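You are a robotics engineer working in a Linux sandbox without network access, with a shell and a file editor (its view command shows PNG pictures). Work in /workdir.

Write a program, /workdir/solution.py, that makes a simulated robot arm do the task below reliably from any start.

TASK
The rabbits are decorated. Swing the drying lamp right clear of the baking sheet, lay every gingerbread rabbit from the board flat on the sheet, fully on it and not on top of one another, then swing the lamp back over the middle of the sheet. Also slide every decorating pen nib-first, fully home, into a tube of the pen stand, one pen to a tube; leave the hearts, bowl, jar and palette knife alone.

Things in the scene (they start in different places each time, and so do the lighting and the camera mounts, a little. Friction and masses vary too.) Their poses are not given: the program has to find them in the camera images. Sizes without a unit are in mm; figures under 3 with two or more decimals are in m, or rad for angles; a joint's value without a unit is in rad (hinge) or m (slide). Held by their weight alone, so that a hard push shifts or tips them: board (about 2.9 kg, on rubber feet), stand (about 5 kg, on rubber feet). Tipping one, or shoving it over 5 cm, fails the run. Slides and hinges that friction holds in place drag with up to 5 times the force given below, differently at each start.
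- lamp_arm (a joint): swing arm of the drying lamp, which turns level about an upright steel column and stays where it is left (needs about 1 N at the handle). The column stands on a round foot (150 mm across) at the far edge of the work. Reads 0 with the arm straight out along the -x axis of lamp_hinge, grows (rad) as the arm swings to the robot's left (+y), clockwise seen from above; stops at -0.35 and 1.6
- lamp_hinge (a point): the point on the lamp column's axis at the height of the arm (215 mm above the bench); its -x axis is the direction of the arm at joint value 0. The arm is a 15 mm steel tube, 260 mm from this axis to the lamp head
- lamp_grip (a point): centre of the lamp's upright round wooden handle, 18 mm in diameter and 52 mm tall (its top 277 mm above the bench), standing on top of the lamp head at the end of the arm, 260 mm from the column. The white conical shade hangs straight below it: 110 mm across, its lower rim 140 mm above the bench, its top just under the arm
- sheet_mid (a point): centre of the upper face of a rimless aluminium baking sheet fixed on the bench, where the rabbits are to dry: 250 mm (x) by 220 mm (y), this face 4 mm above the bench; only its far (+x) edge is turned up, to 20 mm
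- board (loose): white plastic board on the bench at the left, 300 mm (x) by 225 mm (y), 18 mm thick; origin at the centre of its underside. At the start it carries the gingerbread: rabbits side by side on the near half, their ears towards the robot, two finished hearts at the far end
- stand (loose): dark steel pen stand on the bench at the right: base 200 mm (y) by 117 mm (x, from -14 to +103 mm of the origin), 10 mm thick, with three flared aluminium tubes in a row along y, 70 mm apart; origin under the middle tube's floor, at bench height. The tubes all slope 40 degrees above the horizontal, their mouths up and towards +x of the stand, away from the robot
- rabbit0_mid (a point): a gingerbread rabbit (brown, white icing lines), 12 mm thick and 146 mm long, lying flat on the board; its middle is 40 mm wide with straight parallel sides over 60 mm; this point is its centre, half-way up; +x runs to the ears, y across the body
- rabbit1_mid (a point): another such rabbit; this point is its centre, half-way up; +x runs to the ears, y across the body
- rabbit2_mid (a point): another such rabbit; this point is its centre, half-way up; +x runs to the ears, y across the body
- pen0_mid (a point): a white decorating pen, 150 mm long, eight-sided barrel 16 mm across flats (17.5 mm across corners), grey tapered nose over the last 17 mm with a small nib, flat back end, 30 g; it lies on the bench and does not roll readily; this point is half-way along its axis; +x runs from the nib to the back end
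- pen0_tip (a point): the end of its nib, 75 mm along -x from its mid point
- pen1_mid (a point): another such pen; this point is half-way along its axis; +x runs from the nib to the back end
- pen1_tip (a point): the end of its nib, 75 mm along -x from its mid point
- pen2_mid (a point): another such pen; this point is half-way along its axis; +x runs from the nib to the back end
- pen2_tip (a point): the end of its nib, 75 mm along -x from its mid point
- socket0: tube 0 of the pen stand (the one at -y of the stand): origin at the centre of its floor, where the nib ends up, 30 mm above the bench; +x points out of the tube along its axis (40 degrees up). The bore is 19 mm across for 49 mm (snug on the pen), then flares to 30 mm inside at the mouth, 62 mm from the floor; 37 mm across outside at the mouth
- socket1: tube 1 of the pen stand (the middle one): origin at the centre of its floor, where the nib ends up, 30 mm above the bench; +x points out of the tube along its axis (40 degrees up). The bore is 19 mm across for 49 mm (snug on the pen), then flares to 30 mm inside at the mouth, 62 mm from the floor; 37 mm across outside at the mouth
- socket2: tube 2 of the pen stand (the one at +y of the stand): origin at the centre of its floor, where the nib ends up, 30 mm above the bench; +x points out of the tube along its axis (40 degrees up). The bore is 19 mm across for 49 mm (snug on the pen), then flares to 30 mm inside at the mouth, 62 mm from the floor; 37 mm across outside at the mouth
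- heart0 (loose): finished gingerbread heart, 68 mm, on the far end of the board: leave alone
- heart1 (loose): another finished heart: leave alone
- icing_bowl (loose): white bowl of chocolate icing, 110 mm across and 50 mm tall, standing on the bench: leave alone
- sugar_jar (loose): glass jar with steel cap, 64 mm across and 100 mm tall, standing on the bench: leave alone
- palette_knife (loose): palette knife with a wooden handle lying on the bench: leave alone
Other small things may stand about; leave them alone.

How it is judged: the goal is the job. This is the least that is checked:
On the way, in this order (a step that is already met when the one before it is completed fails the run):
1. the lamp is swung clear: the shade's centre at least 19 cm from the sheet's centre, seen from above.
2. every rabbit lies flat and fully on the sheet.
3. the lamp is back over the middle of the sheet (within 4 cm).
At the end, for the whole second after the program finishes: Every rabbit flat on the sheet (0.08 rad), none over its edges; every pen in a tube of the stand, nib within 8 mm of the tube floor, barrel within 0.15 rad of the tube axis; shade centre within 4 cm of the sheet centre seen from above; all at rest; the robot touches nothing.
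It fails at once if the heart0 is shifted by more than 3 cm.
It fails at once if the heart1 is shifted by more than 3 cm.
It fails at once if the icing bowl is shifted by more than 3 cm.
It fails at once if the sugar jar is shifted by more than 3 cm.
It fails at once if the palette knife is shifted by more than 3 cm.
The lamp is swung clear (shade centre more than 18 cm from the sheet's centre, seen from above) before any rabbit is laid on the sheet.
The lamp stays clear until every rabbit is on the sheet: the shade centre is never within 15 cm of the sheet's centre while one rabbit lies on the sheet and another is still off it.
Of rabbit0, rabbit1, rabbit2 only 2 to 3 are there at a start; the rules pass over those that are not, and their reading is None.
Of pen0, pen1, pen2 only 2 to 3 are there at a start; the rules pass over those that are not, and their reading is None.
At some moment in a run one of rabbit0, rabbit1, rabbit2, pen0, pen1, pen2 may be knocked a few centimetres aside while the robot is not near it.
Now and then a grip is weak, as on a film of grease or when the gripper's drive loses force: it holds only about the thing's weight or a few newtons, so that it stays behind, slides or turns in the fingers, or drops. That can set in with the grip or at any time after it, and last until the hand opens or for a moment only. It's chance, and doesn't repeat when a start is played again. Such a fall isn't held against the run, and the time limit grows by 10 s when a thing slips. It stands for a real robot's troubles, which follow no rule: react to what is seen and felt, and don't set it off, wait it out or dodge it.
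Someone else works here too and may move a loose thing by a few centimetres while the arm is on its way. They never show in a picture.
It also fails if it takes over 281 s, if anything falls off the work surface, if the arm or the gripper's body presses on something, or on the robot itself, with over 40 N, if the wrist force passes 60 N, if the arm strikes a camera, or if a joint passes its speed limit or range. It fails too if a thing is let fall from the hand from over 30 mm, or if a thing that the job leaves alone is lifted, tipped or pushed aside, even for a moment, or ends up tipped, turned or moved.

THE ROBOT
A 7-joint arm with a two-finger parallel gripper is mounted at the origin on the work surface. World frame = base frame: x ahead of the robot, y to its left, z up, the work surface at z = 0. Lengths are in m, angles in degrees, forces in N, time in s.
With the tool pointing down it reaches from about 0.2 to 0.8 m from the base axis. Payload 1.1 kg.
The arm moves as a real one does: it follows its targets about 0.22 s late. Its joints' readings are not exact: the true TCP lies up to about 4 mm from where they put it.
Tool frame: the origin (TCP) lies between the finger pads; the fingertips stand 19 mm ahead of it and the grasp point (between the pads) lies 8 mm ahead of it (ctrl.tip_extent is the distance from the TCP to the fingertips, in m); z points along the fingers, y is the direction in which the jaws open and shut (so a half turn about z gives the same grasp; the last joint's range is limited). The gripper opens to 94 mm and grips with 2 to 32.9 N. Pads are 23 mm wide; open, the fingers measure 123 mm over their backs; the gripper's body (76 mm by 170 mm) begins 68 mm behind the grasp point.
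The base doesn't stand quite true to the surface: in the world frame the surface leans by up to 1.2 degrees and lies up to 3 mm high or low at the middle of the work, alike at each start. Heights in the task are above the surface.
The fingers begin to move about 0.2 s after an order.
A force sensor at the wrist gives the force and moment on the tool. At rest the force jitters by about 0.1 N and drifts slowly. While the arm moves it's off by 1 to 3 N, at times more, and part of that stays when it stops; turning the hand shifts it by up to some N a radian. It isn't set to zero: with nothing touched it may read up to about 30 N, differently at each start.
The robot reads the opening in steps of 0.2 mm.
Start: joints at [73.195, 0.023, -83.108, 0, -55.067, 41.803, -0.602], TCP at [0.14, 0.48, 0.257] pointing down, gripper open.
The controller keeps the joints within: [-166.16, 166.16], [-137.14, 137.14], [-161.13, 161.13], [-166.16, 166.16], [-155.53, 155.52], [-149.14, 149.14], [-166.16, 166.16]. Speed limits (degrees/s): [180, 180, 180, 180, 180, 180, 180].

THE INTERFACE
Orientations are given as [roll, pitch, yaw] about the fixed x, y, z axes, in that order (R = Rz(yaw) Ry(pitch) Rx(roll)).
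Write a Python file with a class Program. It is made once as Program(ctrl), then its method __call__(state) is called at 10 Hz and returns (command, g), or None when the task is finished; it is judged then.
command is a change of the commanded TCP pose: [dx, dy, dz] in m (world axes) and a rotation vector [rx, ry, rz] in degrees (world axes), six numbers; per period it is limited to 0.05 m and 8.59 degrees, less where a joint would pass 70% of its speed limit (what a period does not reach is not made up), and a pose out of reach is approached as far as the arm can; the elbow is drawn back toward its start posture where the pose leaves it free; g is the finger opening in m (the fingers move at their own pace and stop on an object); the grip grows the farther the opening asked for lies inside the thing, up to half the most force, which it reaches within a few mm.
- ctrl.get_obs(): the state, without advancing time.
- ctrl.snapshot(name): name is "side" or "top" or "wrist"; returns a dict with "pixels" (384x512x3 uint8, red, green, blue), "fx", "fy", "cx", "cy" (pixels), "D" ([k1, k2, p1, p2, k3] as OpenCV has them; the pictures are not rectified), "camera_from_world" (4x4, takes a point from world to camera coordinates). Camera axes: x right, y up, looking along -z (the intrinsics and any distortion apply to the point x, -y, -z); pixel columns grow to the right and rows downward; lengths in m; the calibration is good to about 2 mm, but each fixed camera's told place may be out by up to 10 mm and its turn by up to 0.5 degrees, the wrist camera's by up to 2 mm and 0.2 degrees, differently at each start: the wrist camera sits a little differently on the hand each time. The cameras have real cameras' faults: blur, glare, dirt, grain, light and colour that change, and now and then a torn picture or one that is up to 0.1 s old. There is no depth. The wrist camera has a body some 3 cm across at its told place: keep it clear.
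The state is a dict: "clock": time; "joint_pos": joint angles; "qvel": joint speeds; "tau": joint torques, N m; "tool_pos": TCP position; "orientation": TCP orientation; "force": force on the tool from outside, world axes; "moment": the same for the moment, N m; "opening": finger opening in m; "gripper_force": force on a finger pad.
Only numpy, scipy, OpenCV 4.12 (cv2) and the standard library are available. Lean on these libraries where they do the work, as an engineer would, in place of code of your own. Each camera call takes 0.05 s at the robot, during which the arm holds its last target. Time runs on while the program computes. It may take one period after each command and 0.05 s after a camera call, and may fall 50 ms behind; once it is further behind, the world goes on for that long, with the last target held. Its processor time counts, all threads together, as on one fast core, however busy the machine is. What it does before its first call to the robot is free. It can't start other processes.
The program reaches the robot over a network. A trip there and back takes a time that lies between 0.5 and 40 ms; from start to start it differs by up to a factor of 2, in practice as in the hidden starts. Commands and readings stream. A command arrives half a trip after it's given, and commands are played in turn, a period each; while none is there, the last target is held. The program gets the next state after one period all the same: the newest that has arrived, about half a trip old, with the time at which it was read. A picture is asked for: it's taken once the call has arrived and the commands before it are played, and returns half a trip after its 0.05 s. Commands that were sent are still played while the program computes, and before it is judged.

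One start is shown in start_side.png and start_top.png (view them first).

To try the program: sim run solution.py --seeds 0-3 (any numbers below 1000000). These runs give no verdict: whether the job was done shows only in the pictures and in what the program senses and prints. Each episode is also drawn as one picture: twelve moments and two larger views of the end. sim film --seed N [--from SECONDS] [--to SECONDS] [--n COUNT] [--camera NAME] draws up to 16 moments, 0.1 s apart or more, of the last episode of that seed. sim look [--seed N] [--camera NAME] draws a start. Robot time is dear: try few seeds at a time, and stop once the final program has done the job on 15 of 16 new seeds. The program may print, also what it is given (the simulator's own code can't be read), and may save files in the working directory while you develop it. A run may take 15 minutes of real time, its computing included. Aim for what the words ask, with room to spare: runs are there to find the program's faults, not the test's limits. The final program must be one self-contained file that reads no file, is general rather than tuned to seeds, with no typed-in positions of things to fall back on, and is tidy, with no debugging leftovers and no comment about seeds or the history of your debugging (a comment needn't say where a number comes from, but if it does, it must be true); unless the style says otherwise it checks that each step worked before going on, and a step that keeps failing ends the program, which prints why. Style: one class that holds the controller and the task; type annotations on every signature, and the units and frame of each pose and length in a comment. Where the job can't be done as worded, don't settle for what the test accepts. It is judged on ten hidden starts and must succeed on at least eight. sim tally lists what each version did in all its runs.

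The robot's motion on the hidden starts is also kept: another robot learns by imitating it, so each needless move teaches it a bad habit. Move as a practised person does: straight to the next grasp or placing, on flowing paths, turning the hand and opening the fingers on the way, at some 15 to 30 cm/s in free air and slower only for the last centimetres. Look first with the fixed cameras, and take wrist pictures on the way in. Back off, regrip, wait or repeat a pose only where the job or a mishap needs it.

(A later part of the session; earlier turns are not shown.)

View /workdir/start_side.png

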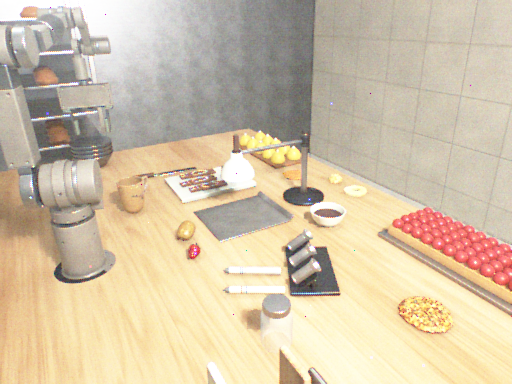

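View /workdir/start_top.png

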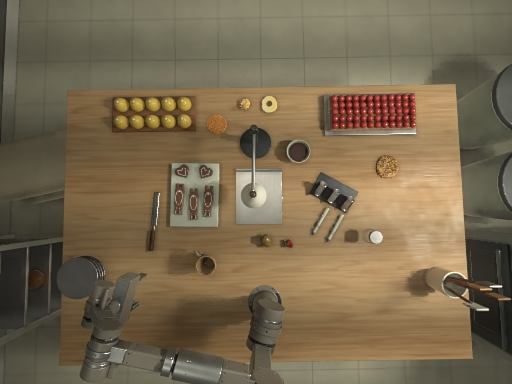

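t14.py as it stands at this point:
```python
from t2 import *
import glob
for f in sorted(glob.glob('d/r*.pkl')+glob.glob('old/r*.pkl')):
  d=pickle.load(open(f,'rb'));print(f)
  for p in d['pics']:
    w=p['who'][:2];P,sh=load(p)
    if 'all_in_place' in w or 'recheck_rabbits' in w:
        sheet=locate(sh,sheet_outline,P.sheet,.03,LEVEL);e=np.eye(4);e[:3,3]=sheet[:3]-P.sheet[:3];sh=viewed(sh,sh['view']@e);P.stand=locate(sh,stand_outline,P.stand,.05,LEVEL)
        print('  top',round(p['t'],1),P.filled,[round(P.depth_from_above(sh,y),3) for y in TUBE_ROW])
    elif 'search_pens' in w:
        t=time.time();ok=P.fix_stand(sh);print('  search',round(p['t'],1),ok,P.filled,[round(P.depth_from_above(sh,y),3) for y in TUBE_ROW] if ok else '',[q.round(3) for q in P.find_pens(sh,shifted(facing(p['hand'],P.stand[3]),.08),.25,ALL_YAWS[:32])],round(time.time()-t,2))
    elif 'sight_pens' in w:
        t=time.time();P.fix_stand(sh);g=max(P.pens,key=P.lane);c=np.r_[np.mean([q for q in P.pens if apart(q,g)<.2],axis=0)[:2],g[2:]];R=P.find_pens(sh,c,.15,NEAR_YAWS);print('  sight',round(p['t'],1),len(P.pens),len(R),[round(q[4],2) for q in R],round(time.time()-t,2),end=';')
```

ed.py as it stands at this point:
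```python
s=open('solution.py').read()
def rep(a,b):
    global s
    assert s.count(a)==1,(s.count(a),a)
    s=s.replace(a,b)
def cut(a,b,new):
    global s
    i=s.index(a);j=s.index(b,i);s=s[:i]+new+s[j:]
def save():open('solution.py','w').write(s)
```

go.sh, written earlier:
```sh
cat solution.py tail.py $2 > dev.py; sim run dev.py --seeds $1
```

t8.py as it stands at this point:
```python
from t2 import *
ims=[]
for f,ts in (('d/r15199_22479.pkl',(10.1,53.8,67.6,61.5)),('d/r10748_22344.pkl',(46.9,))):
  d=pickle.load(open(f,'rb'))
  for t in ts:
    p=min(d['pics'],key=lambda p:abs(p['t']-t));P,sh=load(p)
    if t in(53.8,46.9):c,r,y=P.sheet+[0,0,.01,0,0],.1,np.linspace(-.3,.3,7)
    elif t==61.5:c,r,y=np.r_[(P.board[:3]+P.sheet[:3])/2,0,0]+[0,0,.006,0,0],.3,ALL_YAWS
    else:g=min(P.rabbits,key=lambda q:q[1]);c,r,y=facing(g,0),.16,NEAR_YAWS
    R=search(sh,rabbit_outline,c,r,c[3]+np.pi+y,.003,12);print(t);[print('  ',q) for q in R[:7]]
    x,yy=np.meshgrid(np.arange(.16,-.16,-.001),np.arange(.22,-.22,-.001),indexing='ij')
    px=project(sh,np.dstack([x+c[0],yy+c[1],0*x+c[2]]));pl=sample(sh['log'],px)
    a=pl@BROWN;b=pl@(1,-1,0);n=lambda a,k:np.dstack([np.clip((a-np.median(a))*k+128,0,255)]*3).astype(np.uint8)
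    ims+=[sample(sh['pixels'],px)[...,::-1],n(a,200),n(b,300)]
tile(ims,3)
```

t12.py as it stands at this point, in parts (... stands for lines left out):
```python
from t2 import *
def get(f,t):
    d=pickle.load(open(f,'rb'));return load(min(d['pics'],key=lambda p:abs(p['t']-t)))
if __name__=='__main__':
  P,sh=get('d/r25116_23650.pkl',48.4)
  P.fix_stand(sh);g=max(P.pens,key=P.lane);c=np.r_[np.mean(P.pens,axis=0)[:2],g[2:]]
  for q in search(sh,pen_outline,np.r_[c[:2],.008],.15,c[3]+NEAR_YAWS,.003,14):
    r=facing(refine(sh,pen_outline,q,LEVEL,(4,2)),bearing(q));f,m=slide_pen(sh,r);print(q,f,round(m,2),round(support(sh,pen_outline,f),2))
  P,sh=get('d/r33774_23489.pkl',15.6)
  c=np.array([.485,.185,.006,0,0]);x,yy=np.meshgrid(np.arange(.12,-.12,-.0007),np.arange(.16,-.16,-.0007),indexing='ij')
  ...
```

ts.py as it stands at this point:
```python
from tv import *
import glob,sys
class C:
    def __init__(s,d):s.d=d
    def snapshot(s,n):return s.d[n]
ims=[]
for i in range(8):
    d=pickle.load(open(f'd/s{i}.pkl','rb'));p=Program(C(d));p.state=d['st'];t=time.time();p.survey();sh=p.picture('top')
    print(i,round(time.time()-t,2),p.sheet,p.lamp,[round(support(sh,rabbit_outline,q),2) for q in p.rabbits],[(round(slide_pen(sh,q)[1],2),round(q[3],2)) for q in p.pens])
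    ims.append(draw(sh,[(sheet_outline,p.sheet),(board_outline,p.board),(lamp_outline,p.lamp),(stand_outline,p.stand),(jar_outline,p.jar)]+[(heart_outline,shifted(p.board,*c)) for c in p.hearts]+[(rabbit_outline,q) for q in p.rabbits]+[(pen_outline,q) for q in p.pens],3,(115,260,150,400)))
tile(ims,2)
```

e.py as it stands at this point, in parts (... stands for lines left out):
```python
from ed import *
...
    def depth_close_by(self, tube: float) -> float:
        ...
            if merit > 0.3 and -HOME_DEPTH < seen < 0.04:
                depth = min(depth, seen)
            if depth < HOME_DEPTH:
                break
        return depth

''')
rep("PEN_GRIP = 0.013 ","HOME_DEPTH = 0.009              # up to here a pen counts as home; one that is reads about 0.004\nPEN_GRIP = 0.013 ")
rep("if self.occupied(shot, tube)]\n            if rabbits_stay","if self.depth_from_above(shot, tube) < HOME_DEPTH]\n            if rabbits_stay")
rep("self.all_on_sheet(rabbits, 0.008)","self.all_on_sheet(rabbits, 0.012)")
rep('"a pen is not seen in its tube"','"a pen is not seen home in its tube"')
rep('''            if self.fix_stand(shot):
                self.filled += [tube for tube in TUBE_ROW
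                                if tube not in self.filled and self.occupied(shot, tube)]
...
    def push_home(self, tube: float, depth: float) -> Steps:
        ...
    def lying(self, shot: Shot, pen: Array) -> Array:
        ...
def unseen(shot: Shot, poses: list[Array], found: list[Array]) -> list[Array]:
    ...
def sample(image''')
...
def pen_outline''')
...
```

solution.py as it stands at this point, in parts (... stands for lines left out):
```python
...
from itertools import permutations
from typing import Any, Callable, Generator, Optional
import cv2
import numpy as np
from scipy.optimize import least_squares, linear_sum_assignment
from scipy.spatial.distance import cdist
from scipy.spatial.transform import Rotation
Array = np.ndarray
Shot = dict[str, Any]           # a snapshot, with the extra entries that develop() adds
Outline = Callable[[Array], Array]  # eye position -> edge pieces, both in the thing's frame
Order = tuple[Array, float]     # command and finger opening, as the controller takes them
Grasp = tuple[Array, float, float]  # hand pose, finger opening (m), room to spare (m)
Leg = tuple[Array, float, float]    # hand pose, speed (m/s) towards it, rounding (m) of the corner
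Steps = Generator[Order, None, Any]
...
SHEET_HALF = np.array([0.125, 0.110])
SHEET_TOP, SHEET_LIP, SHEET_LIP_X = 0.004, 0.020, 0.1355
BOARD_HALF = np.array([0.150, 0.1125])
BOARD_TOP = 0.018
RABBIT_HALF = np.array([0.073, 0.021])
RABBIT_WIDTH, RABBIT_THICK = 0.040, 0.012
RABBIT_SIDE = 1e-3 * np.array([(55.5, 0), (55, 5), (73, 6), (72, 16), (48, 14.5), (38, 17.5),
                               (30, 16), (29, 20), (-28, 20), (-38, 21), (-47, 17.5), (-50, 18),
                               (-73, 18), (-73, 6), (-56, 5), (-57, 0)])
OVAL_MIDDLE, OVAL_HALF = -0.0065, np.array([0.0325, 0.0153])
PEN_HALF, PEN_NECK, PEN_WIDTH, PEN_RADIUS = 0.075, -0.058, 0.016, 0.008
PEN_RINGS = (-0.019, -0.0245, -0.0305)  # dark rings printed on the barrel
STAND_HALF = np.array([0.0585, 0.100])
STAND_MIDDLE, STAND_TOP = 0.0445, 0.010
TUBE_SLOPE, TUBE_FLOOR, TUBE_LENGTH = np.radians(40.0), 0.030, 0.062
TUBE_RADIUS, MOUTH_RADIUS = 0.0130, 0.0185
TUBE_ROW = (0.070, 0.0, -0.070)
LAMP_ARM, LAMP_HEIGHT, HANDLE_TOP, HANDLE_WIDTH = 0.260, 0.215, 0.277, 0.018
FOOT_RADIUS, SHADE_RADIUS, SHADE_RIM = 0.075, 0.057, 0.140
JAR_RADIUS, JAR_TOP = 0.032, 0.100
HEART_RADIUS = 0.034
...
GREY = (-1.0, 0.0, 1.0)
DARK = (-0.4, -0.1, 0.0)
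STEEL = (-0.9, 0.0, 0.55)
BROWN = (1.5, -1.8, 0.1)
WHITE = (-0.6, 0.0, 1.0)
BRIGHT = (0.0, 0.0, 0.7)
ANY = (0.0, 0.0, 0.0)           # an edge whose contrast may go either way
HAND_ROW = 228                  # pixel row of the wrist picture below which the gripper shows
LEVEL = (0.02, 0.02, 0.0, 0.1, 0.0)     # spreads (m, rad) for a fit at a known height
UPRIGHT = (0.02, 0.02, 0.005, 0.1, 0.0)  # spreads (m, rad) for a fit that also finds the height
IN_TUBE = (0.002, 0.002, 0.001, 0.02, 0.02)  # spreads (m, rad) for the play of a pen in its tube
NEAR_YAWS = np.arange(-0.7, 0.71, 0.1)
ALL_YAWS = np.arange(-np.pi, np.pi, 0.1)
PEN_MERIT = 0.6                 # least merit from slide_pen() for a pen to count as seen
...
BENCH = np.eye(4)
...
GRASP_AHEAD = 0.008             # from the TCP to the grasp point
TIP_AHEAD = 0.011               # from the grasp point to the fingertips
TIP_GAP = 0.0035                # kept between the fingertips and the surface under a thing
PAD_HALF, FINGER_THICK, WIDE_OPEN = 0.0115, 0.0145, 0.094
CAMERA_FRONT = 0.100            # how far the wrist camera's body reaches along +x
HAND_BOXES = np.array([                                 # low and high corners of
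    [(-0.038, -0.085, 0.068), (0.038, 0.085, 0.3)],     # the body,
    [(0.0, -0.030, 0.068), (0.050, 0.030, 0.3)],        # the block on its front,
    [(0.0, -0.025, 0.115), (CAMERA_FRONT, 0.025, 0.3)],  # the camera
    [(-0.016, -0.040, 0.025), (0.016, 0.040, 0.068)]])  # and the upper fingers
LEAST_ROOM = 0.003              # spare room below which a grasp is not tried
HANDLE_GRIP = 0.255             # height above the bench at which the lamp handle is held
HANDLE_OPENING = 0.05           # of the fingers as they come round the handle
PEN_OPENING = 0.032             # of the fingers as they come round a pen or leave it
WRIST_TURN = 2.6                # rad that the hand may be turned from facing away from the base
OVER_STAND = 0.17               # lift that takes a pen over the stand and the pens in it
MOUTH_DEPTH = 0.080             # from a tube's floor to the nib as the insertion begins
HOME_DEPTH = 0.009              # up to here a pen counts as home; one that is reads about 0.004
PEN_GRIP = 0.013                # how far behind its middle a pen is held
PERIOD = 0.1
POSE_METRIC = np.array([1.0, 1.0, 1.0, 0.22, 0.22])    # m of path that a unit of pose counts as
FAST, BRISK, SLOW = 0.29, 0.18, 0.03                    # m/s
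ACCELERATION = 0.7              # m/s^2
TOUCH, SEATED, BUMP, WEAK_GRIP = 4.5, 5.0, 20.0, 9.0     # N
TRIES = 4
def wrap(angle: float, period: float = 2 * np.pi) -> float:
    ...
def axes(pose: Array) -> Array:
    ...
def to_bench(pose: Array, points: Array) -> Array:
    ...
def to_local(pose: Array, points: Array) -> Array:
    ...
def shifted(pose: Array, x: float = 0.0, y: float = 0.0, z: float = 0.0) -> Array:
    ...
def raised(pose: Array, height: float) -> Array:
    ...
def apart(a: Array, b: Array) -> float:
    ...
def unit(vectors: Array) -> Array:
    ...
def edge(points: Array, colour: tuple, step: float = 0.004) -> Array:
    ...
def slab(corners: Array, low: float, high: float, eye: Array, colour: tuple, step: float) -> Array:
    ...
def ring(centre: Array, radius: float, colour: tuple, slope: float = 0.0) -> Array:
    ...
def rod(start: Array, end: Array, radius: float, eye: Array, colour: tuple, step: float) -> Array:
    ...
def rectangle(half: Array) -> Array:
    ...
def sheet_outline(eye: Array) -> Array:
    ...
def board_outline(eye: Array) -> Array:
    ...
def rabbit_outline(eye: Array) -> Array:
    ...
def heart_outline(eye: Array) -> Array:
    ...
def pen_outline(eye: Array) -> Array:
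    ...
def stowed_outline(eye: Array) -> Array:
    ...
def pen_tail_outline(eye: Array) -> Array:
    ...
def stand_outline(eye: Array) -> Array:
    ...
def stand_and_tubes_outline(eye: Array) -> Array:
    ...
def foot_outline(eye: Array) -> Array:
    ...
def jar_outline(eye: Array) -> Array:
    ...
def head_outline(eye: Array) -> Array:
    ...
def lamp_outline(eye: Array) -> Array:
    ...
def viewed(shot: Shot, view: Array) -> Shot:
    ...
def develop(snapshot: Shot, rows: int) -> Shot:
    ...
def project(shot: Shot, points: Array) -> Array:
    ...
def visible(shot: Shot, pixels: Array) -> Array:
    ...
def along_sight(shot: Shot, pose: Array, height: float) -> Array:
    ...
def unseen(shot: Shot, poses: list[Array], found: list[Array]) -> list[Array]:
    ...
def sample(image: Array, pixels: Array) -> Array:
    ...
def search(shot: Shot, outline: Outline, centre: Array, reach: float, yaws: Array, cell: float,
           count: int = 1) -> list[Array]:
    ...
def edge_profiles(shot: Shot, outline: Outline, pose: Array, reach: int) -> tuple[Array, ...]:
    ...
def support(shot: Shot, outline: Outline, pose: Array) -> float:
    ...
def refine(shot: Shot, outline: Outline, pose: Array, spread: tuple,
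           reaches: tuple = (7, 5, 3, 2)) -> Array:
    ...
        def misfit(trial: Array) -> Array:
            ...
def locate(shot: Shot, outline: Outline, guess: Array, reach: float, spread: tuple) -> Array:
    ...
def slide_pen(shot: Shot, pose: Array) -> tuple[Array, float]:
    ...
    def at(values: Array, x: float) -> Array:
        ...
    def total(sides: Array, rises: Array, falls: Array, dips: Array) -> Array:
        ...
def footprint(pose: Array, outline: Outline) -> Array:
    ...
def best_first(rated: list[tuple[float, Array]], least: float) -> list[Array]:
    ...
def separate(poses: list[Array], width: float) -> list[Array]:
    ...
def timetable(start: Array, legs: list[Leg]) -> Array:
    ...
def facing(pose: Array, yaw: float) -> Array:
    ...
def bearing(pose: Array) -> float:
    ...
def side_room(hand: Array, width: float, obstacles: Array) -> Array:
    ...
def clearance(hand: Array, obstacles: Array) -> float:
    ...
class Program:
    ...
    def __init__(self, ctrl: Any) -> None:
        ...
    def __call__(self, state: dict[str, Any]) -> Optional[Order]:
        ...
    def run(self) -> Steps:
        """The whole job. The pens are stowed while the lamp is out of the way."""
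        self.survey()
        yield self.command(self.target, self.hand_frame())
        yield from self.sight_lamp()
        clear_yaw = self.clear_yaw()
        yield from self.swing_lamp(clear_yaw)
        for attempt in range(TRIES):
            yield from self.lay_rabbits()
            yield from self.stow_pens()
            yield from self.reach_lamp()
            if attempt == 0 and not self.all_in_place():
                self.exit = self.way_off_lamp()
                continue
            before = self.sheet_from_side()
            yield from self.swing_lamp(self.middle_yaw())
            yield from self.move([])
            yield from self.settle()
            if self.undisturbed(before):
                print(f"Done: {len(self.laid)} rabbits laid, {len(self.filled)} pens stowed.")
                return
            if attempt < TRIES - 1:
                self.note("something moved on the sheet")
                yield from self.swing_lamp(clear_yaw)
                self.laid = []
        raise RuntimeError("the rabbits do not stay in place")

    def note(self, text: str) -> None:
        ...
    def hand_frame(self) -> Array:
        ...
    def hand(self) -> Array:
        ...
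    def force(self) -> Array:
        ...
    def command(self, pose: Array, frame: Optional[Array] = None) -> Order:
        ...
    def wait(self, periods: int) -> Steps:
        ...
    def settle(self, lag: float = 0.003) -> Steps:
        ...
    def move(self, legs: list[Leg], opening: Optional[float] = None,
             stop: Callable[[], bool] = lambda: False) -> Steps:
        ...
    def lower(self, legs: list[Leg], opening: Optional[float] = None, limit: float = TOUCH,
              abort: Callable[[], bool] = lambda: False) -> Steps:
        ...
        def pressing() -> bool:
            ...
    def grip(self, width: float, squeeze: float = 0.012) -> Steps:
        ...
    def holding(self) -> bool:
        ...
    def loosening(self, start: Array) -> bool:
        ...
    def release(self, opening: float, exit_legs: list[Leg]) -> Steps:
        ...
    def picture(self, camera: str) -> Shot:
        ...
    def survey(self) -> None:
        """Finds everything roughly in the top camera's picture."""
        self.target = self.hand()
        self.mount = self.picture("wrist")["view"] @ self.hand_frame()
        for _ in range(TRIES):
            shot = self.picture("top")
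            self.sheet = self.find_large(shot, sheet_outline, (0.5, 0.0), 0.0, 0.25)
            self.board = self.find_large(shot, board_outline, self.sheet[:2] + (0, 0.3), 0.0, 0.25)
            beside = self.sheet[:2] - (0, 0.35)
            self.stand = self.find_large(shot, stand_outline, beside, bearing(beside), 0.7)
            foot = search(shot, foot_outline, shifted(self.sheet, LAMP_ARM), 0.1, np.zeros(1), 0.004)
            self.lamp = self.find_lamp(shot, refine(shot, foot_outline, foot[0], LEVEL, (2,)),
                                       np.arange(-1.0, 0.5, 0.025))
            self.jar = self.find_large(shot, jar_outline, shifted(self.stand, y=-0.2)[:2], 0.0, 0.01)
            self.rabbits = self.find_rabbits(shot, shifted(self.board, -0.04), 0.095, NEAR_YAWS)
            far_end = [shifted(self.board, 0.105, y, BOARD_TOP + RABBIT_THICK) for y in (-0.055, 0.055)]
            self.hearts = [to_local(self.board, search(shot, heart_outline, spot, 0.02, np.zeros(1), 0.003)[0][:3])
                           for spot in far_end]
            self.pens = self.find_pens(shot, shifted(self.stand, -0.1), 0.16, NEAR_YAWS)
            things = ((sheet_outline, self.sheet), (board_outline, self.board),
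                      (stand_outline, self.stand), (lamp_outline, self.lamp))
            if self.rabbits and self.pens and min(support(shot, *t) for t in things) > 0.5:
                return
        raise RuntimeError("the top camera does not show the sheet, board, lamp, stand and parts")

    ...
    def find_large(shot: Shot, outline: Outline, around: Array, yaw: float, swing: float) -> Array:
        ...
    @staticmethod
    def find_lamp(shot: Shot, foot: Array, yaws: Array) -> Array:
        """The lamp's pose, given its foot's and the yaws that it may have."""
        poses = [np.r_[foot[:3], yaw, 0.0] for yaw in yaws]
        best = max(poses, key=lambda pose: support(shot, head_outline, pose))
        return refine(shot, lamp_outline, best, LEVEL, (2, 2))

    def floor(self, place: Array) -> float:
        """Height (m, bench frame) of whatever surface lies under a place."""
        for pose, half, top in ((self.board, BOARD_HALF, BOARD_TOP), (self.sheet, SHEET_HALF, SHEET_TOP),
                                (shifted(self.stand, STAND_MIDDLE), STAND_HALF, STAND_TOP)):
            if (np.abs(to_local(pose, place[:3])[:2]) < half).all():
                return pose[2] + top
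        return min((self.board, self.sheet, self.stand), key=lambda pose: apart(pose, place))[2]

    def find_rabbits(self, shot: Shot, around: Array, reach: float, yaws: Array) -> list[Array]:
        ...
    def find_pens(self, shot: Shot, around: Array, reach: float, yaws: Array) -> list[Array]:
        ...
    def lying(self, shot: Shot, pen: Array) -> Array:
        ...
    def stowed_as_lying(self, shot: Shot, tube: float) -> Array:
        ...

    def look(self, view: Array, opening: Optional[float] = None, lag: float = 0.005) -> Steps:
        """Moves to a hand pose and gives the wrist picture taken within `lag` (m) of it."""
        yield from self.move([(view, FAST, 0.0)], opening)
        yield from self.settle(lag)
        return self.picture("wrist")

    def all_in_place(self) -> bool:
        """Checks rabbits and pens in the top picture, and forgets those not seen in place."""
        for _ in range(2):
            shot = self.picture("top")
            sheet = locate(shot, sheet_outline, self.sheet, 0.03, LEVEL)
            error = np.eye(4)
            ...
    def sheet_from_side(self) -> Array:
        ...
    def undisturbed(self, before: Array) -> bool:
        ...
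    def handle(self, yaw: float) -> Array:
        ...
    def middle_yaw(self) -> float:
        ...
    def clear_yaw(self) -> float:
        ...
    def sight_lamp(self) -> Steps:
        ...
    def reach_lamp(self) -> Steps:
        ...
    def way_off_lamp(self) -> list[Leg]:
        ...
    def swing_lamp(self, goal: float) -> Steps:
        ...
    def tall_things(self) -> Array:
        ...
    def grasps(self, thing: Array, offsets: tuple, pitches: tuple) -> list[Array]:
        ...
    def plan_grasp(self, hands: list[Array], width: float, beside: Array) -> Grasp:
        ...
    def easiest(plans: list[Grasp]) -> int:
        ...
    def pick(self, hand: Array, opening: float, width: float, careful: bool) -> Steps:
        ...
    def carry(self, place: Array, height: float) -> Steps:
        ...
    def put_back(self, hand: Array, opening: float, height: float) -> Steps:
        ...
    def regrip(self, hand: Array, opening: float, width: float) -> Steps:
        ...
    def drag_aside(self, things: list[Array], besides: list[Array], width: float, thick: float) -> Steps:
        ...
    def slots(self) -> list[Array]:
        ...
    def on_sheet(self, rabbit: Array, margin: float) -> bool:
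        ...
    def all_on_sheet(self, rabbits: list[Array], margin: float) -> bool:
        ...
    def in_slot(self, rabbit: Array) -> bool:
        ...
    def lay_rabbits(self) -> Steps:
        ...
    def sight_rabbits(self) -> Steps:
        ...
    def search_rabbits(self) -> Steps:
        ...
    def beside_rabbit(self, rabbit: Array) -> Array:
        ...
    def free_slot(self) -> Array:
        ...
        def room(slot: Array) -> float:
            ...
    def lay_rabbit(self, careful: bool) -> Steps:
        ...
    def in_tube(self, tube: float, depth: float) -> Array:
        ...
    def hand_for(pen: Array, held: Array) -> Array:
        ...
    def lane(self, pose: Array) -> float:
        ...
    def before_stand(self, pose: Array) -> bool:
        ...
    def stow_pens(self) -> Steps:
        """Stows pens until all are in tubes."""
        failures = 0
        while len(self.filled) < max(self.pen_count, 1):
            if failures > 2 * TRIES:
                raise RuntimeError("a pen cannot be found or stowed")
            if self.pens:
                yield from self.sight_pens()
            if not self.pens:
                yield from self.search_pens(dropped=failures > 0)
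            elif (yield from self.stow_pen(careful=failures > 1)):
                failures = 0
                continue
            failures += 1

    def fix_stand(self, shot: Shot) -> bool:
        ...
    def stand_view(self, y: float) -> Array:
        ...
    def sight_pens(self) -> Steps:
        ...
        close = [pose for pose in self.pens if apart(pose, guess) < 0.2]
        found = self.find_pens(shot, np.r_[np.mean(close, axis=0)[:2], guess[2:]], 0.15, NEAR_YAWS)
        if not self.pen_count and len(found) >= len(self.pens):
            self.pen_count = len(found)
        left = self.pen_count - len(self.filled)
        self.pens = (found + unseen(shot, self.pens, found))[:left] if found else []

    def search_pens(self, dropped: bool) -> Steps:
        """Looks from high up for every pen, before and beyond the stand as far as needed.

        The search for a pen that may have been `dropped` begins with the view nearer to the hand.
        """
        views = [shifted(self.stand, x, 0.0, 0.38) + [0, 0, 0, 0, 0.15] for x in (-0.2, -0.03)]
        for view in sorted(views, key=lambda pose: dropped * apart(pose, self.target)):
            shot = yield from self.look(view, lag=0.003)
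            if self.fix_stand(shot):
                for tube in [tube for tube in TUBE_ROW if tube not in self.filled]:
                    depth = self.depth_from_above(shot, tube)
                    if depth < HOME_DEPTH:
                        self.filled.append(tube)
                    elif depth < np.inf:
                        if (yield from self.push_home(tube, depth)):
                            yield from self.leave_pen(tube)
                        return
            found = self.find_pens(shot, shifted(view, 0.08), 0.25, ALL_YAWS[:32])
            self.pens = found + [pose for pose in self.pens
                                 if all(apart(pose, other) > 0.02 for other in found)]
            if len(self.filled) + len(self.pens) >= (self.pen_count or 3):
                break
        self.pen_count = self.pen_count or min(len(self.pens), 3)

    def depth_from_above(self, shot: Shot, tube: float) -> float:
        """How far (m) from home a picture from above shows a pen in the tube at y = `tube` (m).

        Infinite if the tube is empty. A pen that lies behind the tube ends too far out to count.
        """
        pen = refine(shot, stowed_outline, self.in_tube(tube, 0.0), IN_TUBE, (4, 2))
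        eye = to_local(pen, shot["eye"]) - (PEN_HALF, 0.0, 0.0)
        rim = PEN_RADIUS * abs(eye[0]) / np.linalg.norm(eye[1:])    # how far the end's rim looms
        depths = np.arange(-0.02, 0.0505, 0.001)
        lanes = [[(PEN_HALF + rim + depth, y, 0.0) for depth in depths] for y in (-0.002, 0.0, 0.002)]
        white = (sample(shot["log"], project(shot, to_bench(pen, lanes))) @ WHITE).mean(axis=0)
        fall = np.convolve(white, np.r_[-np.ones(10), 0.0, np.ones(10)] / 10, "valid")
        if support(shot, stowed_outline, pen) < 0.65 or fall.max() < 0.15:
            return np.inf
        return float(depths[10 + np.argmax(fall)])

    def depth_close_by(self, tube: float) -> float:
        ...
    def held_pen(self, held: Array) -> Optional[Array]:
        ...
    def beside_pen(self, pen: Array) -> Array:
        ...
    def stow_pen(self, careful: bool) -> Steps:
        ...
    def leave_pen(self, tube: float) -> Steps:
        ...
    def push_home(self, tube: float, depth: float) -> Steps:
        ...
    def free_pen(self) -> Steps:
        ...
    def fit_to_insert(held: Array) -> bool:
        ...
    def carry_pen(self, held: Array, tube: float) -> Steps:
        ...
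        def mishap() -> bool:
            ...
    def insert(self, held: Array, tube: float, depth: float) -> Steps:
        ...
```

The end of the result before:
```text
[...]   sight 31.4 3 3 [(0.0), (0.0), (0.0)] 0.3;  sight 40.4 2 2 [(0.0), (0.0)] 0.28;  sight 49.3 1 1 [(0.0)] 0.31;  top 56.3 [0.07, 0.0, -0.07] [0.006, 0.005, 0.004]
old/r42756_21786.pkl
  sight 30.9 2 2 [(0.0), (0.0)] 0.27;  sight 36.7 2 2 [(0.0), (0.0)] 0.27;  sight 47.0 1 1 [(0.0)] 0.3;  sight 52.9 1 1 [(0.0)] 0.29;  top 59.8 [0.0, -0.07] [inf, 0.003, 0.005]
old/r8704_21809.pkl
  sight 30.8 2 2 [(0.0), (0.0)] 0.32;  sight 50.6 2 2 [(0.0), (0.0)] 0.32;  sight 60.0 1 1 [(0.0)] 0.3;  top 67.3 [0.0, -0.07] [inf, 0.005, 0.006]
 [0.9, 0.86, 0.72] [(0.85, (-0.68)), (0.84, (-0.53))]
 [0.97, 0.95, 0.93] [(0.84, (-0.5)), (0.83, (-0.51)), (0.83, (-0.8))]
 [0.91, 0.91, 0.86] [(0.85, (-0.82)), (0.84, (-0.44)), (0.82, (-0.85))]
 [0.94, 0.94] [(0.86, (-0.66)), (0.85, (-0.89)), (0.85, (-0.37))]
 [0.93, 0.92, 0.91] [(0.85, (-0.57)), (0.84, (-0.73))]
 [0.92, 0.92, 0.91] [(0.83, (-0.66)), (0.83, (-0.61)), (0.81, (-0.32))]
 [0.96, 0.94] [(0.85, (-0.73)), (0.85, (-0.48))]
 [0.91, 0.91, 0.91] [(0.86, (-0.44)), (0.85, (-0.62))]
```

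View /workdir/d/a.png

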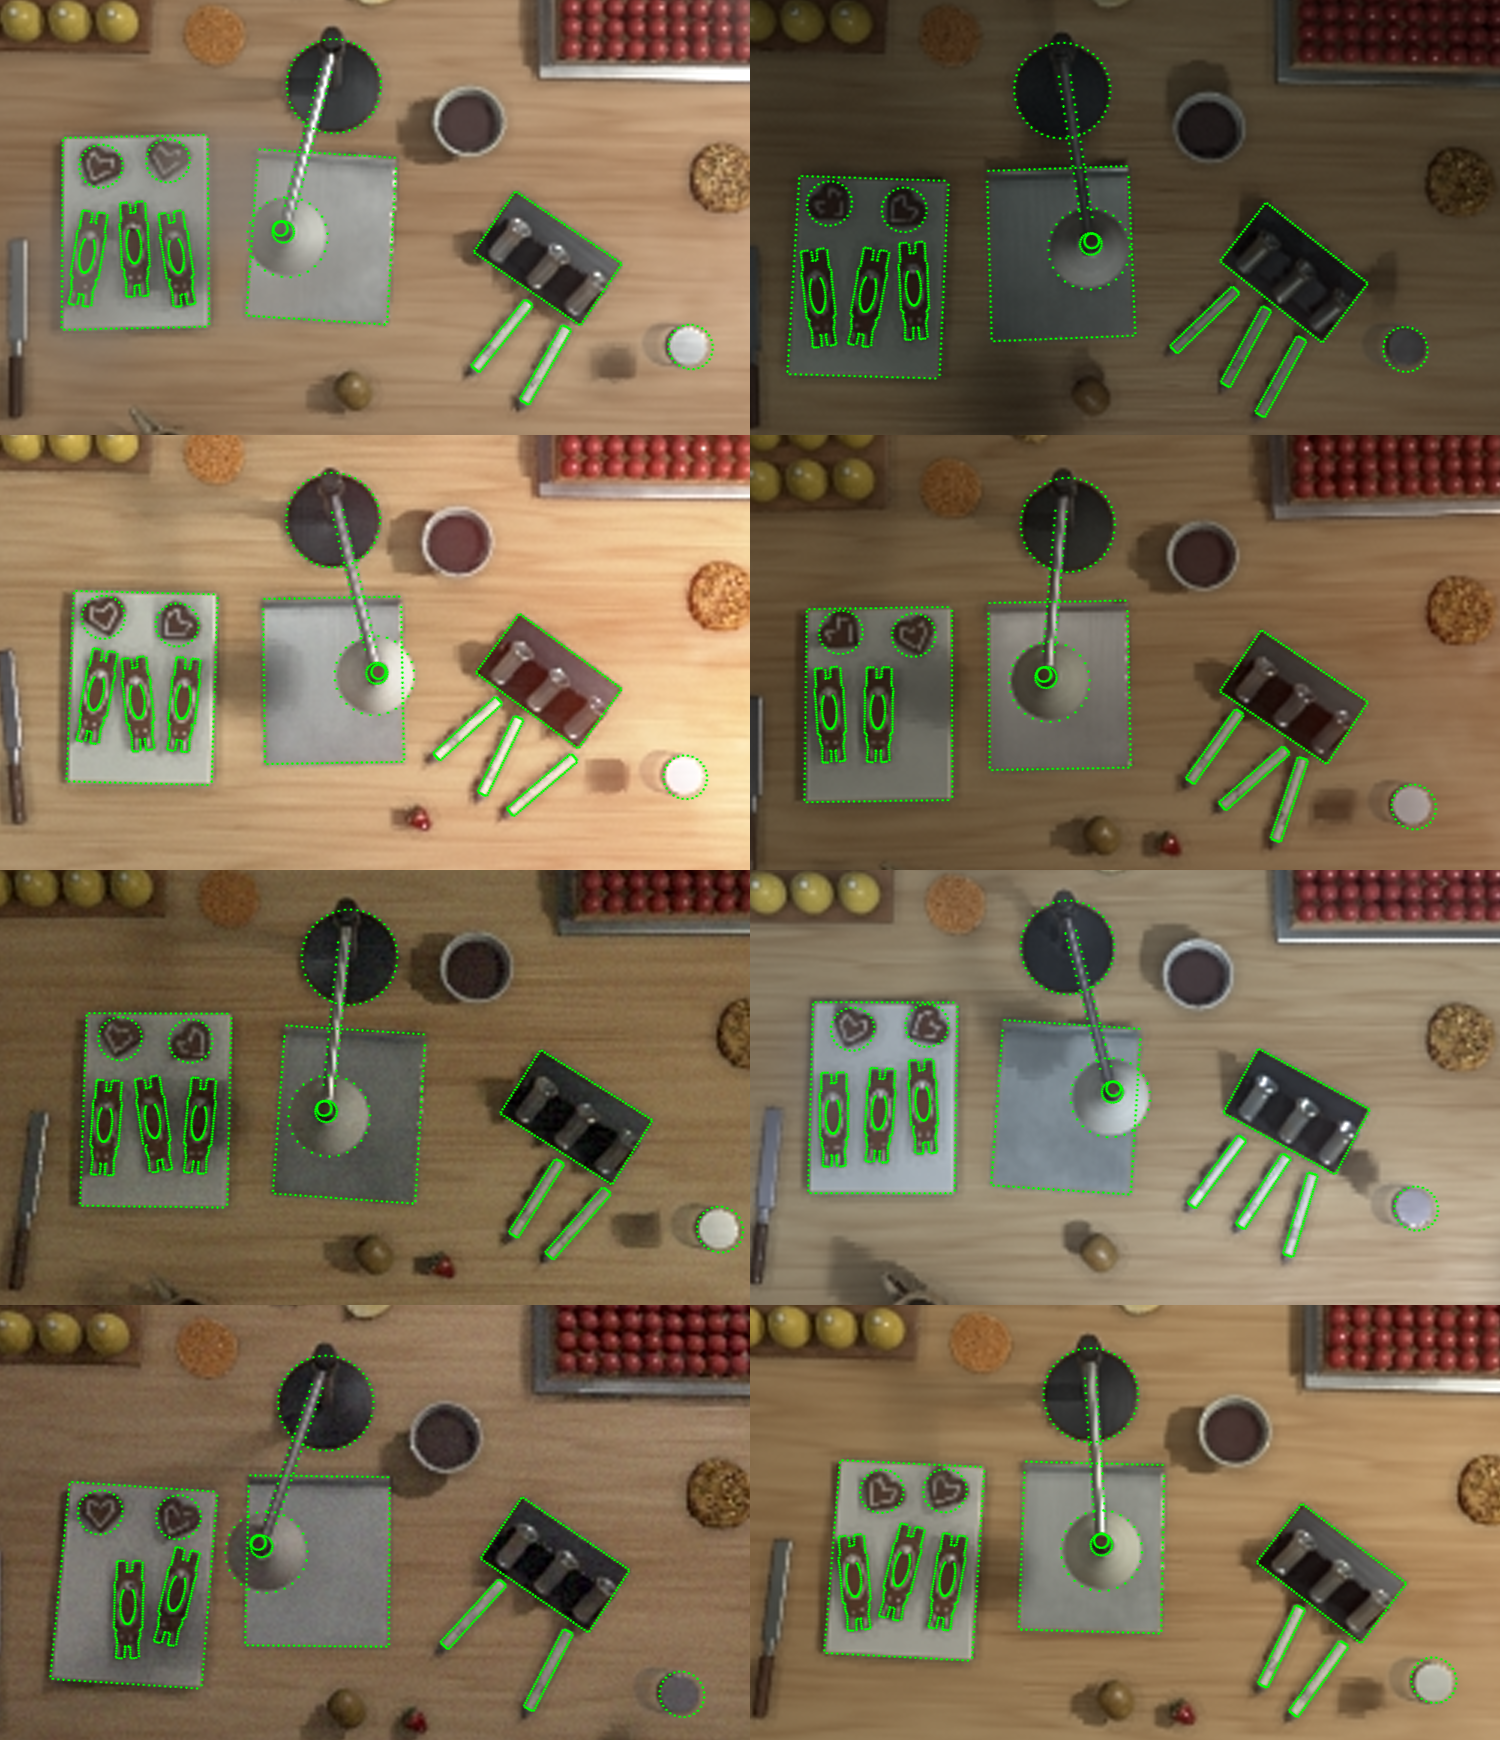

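```bash
cd /workdir && sed 's/        if support(shot, stowed_outline, pen) < 0.65 or fall.max() < 0.15:/        print("   [%.2f %.2f %.3f]"%(support(shot, stowed_outline, pen),fall.max(),depths[10+np.argmax(fall)]),end="")\n&/' solution.py > /tmp/solution.py; cp t14.py t2.py tv.py /tmp/; python3 /tmp/t14.py | sed 's/np.float64//g;s/array//g;s/  sight[^;]*;//g' | cut -c1-120; cat > t15.py <<'E'
from t12 import *
ims=[]
for f,t in (('d/r10748_22344.pkl',46.9),('d/r477_23287.pkl',59.3),('d/r25116_23650.pkl',91.2)):
    d=pickle.load(open(f,'rb'));P,sh=load([p for p in d['pics'] if p['who'][0]=='all_in_place'][0])
    u,v=project(sh,to_bench(P.stand,[.08,0,.05])).astype(int);ims.append(cv2.resize(sh['pixels'][v-40:v+40,u-40:u+40,::-1],None,fx=6,fy=6,interpolation=cv2.INTER_CUBIC))
tile(ims,3)
E
python3 t15.py
```

View /workdir/d/a.png

```text
d/r10748_22344.pkl
   [1.00 0.14 0.004]   [0.21 0.02 0.039]   [1.00 0.21 0.006]  top 46.9 [0.07, -0.07] [inf, inf, 0.006]
   [1.00 0.14 0.004]   [0.15 0.03 0.040]   [1.00 0.20 0.006]  top 46.9 [0.07, -0.07] [inf, inf, 0.006]
d/r15199_22479.pkl
   [0.06 0.02 0.006]   [1.00 0.22 0.003]   [1.00 0.28 0.004]  top 53.8 [0.0, -0.07] [inf, 0.003, 0.004]
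   [0.05 0.02 0.008]   [1.00 0.18 0.004]   [1.00 0.24 0.004]  top 53.8 [0.0, -0.07] [inf, 0.004, 0.004]
d/r15199_22950.pkl
   [0.05 0.02 0.005]   [1.00 0.22 0.003]   [1.00 0.28 0.003]  top 50.1 [0.0, -0.07] [inf, 0.003, 0.003]
   [0.06 0.02 0.005]   [1.00 0.22 0.003]   [1.00 0.28 0.003]  top 50.1 [0.0, -0.07] [inf, 0.003, 0.003]
d/r20329_22376.pkl
   [1.00 0.31 0.001]   [1.00 0.38 0.002]   [1.00 0.29 0.002]  top 52.7 [0.07, 0.0, -0.07] [0.001, 0.002, 0.002]
d/r21874_23310.pkl
   [1.00 0.38 0.000]   [0.04 0.07 0.008]   [0.88 0.33 0.000]  search 52.4 True [0.07, -0.07] [0.0, inf, 0.0] [] 0.42
  search 54.0 False [0.07, -0.07]  [([ 0.301, -0.191,  0.008, -0.813,  0.   ])] 0.39
   [1.00 0.33 0.001]   [1.00 0.29 0.001]   [1.00 0.21 0.001]  top 66.4 [0.07, -0.07, 0.0] [0.001, 0.001, 0.001]
d/r25116_23650.pkl
  search 50.0 False []  [([ 0.384, -0.178,  0.008, -0.424,  0.   ]), ([ 0.35 , -0.242,  0.008, -0.666,  0.   ]), ([ 0.30
   [0.27 0.08 0.031]   [0.07 0.09 0.014]   [0.26 0.07 0.009]  search 57.4 True [] [inf, inf, inf] [([ 0.41 , -0.145,  0.
  search 59.0 False []  [([ 0.41 , -0.145,  0.009, -0.304,  0.   ]), ([ 0.35 , -0.242,  0.009, -0.665,  0.   ]), ([ 0.30
   [1.00 0.59 -0.001]   [0.67 0.03 0.017]   [0.23 0.08 0.009]  search 77.8 True [0.07] [-0.001, inf, inf] [([ 0.306, -0.
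   [1.00 0.49 0.000]   [0.94 0.06 0.023]   [1.00 0.35 -0.003]  top 91.2 [0.07, 0.0, -0.07] [0.0, inf, -0.003]
d/r33660_23274.pkl
   [1.00 0.18 0.002]   [1.00 0.20 0.003]   [1.00 0.16 0.002]  top 60.4 [0.07, 0.0, -0.07] [0.002, 0.003, 0.002]
d/r33774_23489.pkl
d/r39798_23662.pkl
   [0.25 0.05 0.036]   [0.03 0.04 0.005]   [0.20 0.06 0.040]  search 56.7 True [] [inf, inf, inf] [([ 0.333, -0.339,  0.
  search 58.3 False []  [([ 0.362, -0.269,  0.008, -0.467,  0.   ]), ([ 0.333, -0.339,  0.008, -0.319,  0.   ])] 0.36
  search 72.3 False [0.07]  [([ 0.333, -0.339,  0.008, -0.32 ,  0.   ]), ([ 0.362, -0.269,  0.008, -0.469,  0.   ])] 0.3
   [1.00 0.42 0.000]   [0.72 0.01 0.025]   [0.22 0.06 0.040]  search 81.4 True [0.07] [0.0, inf, inf] [([ 0.333, -0.339,
   [1.00 0.31 0.001]   [0.90 0.09 0.008]   [1.00 0.26 0.000]  top 94.9 [0.07, 0.0, -0.07] [0.001, inf, 0.0]
d/r477_23287.pkl
   [1.00 0.25 0.005]   [1.00 0.20 0.004]   [1.00 0.15 0.007]  top 59.3 [0.07, 0.0, -0.07] [0.005, 0.004, inf]
d/r61101_23270.pkl
   [1.00 0.31 0.003]   [1.00 0.30 0.003]   [1.00 0.22 0.003]  top 59.8 [0.07, 0.0, -0.07] [0.003, 0.003, 0.003]
d/r7003_22409.pkl
   [1.00 0.34 -0.002]   [1.00 0.31 0.000]   [1.00 0.35 0.001]  top 64.1 [0.07, 0.0, -0.07] [-0.002, 0.0, 0.001]
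old/r2084_21801.pkl
   [1.00 0.41 0.000]   [1.00 0.33 0.000]   [0.94 0.34 0.000]  top 56.7 [0.07, 0.0, -0.07] [0.0, 0.0, 0.0]
old/r3297_21363.pkl
   [0.19 0.05 0.016]   [1.00 0.35 0.003]   [0.94 0.26 0.003]  search 55.4 True [0.0, -0.07] [inf, 0.003, 0.003] [] 0.46
   [0.23 0.05 0.016]   [0.98 0.36 0.003]   [0.90 0.25 0.002]  search 59.4 True [] [inf, 0.003, 0.002] [([ 0.381, -0.121,
   [0.20 0.05 0.015]   [0.98 0.34 0.003]   [0.74 0.26 0.002]  search 63.4 True [] [inf, 0.003, 0.002] [([ 0.382, -0.121,
   [0.21 0.05 0.016]   [0.92 0.36 0.003]   [0.86 0.25 0.002]  search 67.4 True [0.0] [inf, 0.003, 0.002] [([ 0.381, -0.1
   [0.20 0.05 0.015]   [0.71 0.34 0.003]   [0.72 0.26 0.002]  search 71.5 True [] [inf, 0.003, 0.002] [([ 0.382, -0.121,
   [0.20 0.05 0.015]   [0.63 0.35 0.003]   [0.73 0.27 0.002]  search 75.5 True [] [inf, inf, 0.002] [([ 0.382, -0.121,  
old/r3297_21807.pkl
   [1.00 0.26 0.006]   [1.00 0.28 0.005]   [1.00 0.20 0.004]  top 56.3 [0.07, 0.0, -0.07] [0.006, 0.005, 0.004]
old/r42756_21786.pkl
   [0.18 0.10 -0.001]   [1.00 0.27 0.003]   [0.99 0.24 0.005]  top 59.8 [0.0, -0.07] [inf, 0.003, 0.005]
old/r8704_21809.pkl
   [0.09 0.05 0.008]   [1.00 0.26 0.005]   [0.97 0.23 0.006]  top 67.3 [0.0, -0.07] [inf, 0.005, 0.006]
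```

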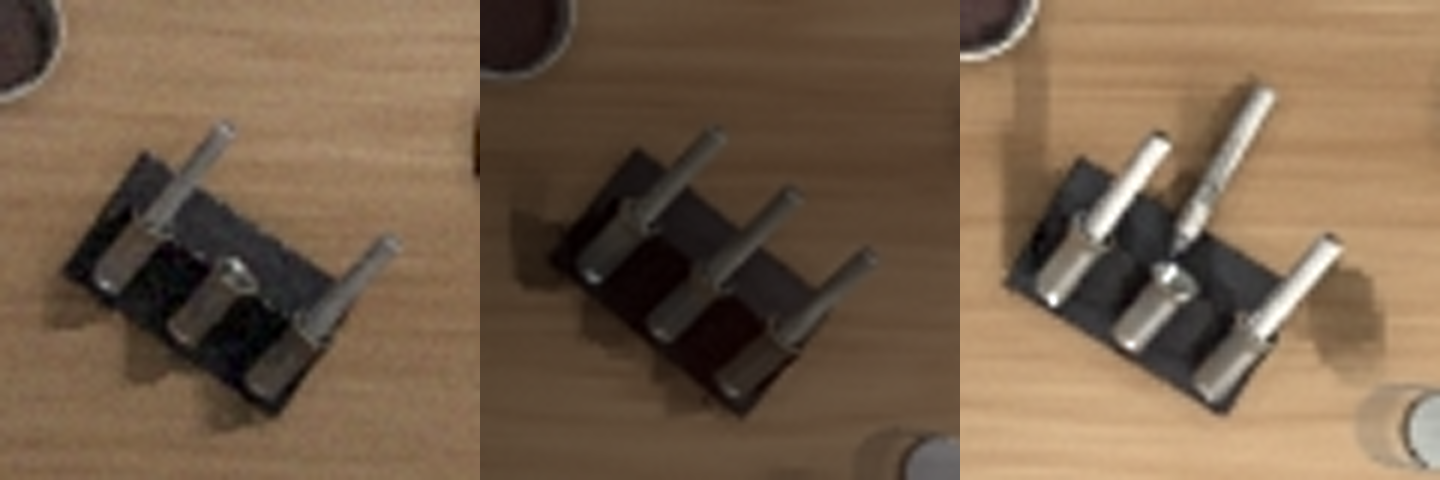

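```bash
cd /workdir && cat > e.py <<'E'
from ed import *
rep('''        white = (sample(shot["log"], project(shot, to_bench(pen, lanes))) @ WHITE).mean(axis=0)
        fall = np.convolve(white,''','''        grey = (sample(shot["log"], project(shot, to_bench(pen, lanes))) @ GREY).mean(axis=0)
        fall = np.convolve(grey,''')
rep('''            far_end = [shifted(self.board, 0.105, y, BOARD_TOP + RABBIT_THICK) for y in (-0.055, 0.055)]
            self.hearts = [to_local(self.board, search(shot, heart_outline, spot, 0.02, np.zeros(1), 0.003)[0][:3])
                           for spot in far_end]
''','''            self.hearts = [self.find_heart(shot, side) for side in (-1.0, 1.0)]
''')
rep('''    def floor(self''','''    def find_heart(self, shot: Shot, side: float) -> Array:
        """Centre (m, board's frame) of the heart in the board's far left (+1) or right (-1) corner."""
        corner = shifted(self.board, *((BOARD_HALF - 0.05) * (1.0, side)), BOARD_TOP + RABBIT_THICK)
        return to_local(self.board, search(shot, heart_outline, corner, 0.03, np.zeros(1), 0.003)[0][:3])

    def floor(self''')
save()
E
python3 e.py; sed 's/        if support(shot, stowed_outline, pen) < 0.65 or fall.max() < 0.15:/        print("   [%.2f %.2f %.3f]"%(support(shot, stowed_outline, pen),fall.max(),depths[10+np.argmax(fall)]),end="")\n&/' solution.py > /tmp/solution.py;  python3 /tmp/t14.py | sed 's/np.float64//g;s/array//g;s/  sight[^;]*;//g' | cut -c1-100 | grep '^   \['; sed -i 's/print(i,round/print(i,p.hearts,round/' ts.py; python3 ts.py | cut -c1-80
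```

```text
   [1.00 0.18 0.006]   [0.21 0.02 0.037]   [1.00 0.25 0.005]  top 46.9 [0.07, -0.07] [0.006, inf, 0.
   [1.00 0.17 0.005]   [0.15 0.02 0.040]   [1.00 0.24 0.006]  top 46.9 [0.07, -0.07] [0.005, inf, 0.
   [0.06 0.02 0.006]   [1.00 0.22 0.003]   [1.00 0.29 0.004]  top 53.8 [0.0, -0.07] [inf, 0.003, 0.0
   [0.05 0.02 0.008]   [1.00 0.18 0.004]   [1.00 0.24 0.004]  top 53.8 [0.0, -0.07] [inf, 0.004, 0.0
   [0.05 0.01 0.008]   [1.00 0.22 0.003]   [1.00 0.29 0.003]  top 50.1 [0.0, -0.07] [inf, 0.003, 0.0
   [0.06 0.01 0.005]   [1.00 0.22 0.003]   [1.00 0.29 0.003]  top 50.1 [0.0, -0.07] [inf, 0.003, 0.0
   [1.00 0.26 0.003]   [1.00 0.32 0.003]   [1.00 0.26 0.002]  top 52.7 [0.07, 0.0, -0.07] [0.003, 0.
   [1.00 0.36 0.004]   [0.04 0.04 0.008]   [0.88 0.35 0.004]  search 52.4 True [0.07, -0.07] [0.004,
   [1.00 0.29 0.002]   [1.00 0.26 0.002]   [1.00 0.20 0.003]  top 66.4 [0.07, -0.07, 0.0] [0.002, 0.
   [0.27 0.03 0.031]   [0.07 0.05 0.014]   [0.26 0.04 0.009]  search 57.4 True [] [inf, inf, inf] [(
   [1.00 0.37 0.002]   [0.67 0.01 -0.007]   [0.23 0.04 0.009]  search 77.8 True [0.07] [0.002, inf, 
   [1.00 0.33 0.000]   [0.94 0.05 0.023]   [1.00 0.23 -0.004]  top 91.2 [0.07, 0.0, -0.07] [0.0, inf
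   [1.00 0.17 0.003]   [1.00 0.18 0.004]   [1.00 0.15 0.003]  top 60.4 [0.07, 0.0, -0.07] [0.003, 0.
   [0.25 0.03 0.035]   [0.03 0.03 0.004]   [0.20 0.03 0.040]  search 56.7 True [] [inf, inf, inf] [(
   [1.00 0.38 0.004]   [0.72 0.01 -0.010]   [0.22 0.03 0.040]  search 81.4 True [0.07] [0.004, inf, 
   [1.00 0.23 0.002]   [0.90 0.09 0.009]   [1.00 0.19 0.002]  top 94.9 [0.07, 0.0, -0.07] [0.002, in
   [1.00 0.25 0.005]   [1.00 0.21 0.005]   [1.00 0.17 0.006]  top 59.3 [0.07, 0.0, -0.07] [0.005, 0.
   [1.00 0.28 0.004]   [1.00 0.27 0.004]   [1.00 0.21 0.004]  top 59.8 [0.07, 0.0, -0.07] [0.004, 0.
   [1.00 0.21 -0.002]   [1.00 0.24 0.005]   [1.00 0.24 0.004]  top 64.1 [0.07, 0.0, -0.07] [-0.002, 
   [1.00 0.28 0.003]   [1.00 0.27 0.002]   [0.94 0.21 0.003]  top 56.7 [0.07, 0.0, -0.07] [0.003, 0.
   [0.19 0.03 0.016]   [1.00 0.40 0.004]   [0.94 0.34 0.004]  search 55.4 True [0.0, -0.07] [inf, 0.
   [0.23 0.03 0.016]   [0.98 0.40 0.004]   [0.90 0.33 0.003]  search 59.4 True [] [inf, 0.004, 0.003
   [0.20 0.03 0.015]   [0.98 0.39 0.003]   [0.74 0.34 0.004]  search 63.4 True [] [inf, 0.003, 0.004
   [0.21 0.04 0.016]   [0.92 0.40 0.004]   [0.86 0.33 0.004]  search 67.4 True [0.0] [inf, 0.004, 0.
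   [0.20 0.03 0.015]   [0.71 0.39 0.004]   [0.72 0.34 0.003]  search 71.5 True [] [inf, 0.004, 0.003
   [0.20 0.04 0.015]   [0.63 0.39 0.004]   [0.73 0.34 0.003]  search 75.5 True [] [inf, inf, 0.003] 
   [1.00 0.25 0.006]   [1.00 0.27 0.005]   [1.00 0.20 0.004]  top 56.3 [0.07, 0.0, -0.07] [0.006, 0.
   [0.18 0.08 -0.001]   [1.00 0.25 0.005]   [0.99 0.25 0.006]  top 59.8 [0.0, -0.07] [inf, 0.005, 0.
   [0.09 0.03 0.009]   [1.00 0.24 0.006]   [0.97 0.22 0.007]  top 67.3 [0.0, -0.07] [inf, 0.006, 0.0
0 [array([ 0.1093, -0.0538,  0.03  ]), array([0.1026, 0.0504, 0.03  ])] 0.53 [ 0
1 [array([ 0.1029, -0.0535,  0.03  ]), array([0.109 , 0.0596, 0.03  ])] 0.55 [0.
2 [array([ 0.0999, -0.0535,  0.03  ]), array([0.109 , 0.0596, 0.03  ])] 0.56 [0.
3 [array([ 0.106 , -0.0594,  0.03  ]), array([0.1121, 0.0567, 0.03  ])] 0.54 [ 0
4 [array([ 0.1029, -0.0565,  0.03  ]), array([0.1091, 0.0566, 0.03  ])] 0.59 [ 0
5 [array([ 0.1091, -0.0714,  0.03  ]), array([0.1062, 0.0446, 0.03  ])] 0.53 [ 0
6 [array([ 0.1029, -0.0594,  0.03  ]), array([0.1061, 0.0598, 0.03  ])] 0.54 [0.
7 [array([ 0.1089, -0.0593,  0.03  ]), array([0.1005, 0.0385, 0.03  ])] 0.55 [0.
```

```bash
cd /workdir && cat > e.py <<'E'
from ed import *
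rep("< 0.65 or fall.max() < 0.15:","< 0.55 or fall.max() < 0.12:")
rep("HOME_DEPTH = 0.009 ","HOME_DEPTH = 0.010 ")
rep("self.search_pens(dropped=failures > 0)","self.search_pens(knocked=failures == 0 and self.stand_fixed)")
rep("def search_pens(self, dropped: bool)","def search_pens(self, knocked: bool)")
rep("The search for a pen that may have been `dropped` begins with the view nearer to the hand.","A pen that was only `knocked` aside is sought before the stand first, others near the hand.")
rep("for view in sorted(views, key=lambda pose: dropped * apart(pose, self.target)):","for view in views if knocked else sorted(views, key=lambda pose: apart(pose, self.target)):")
save()
E
python3 e.py; cat > edge.py <<'E'

_P2 = Program
class Program(_P2):
    ni = 0
    def on_sheet(s, r, m): return super().on_sheet(r, max(m, 0.012))
    def insert(s, held, tube, d):
        s.ni += 1
        if s.ni > 1: return (yield from super().insert(held, tube, d))
        yield from s.move([(s.hand_for(s.in_tube(tube, 0.022), held), 0.05, 0.0)]); yield from s.wait(3); print('INJECT short insertion')
        return True
    def depth_close_by(s, t):
        r = super().depth_close_by(t); print('close', r)
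        return r
E
sh go.sh 7 edge.py; sh go.sh 12,14 drop.py
```

```text
seed 7: ran (72.93 s, 1.04 s of it while the program computed)
  peaks (forces smoothed over 0.04 s; joint_speed as a share of its limit): {'wrist_N': 18.53, 'joint_speed': 0.42}; upsets: ['rabbit2 knocked at 31.2 s']
  printed:
    INJECT short insertion
    close 0.006643754739786577
    close 0.005279886385156263
    49.3 s: a rabbit is out of place
    55.1 s: dragging a part clear of its neighbour
    Done: 3 rabbits laid, 2 pens stowed.
    LOG d/r15199_24366.pkl
seed 7 drawn, picture: /workdir/pics/film_27_7.png
1 run
seed 12: ran (108.59 s, 2.12 s of it while the program computed)
  peaks (forces smoothed over 0.04 s; joint_speed as a share of its limit): {'wrist_N': 34.42, 'joint_speed': 0.45}; upsets: ['rabbit1 knocked at 15.7 s']
  printed:
    13.9 INJECT drop
    14.8 s: the grip on the rabbit slipped
    35.2 INJECT drop
    36.1 s: the grip on the rabbit slipped
    49.2 INJECT drop
    50.0 s: the grip on the pen slipped
    67.4 INJECT drop
    68.3 s: the pen did not go in
    83.0 s: moving a pen to where it can be grasped well
    Done: 3 rabbits laid, 3 pens stowed.
    LOG d/r25116_24686.pkl
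seed 14: ran (102.42 s, 1.65 s of it while the program computed)
  peaks (forces smoothed over 0.04 s; joint_speed as a share of its limit): {'wrist_N': 23.36, 'joint_speed': 0.5}; upsets: ['pen0 knocked at 49.1 s']
  printed:
    12.6 INJECT drop
    13.5 s: the grip on the rabbit slipped
    28.1 s: the grip on the rabbit slipped
    30.0 INJECT drop
    30.9 s: the grip on the rabbit slipped
    41.7 s: dragging a part clear of its neighbour
    56.9 INJECT drop
    57.8 s: the pen did not go in
    79.5 INJECT drop
    80.0 s: the grip on the pen slipped
    Done: 3 rabbits laid, 2 pens stowed.
    LOG d/r33774_24629.pkl
seed 12 drawn, picture: /workdir/pics/film_29_12.png
seed 14 drawn, picture: /workdir/pics/film_29_14.png
2 run
```

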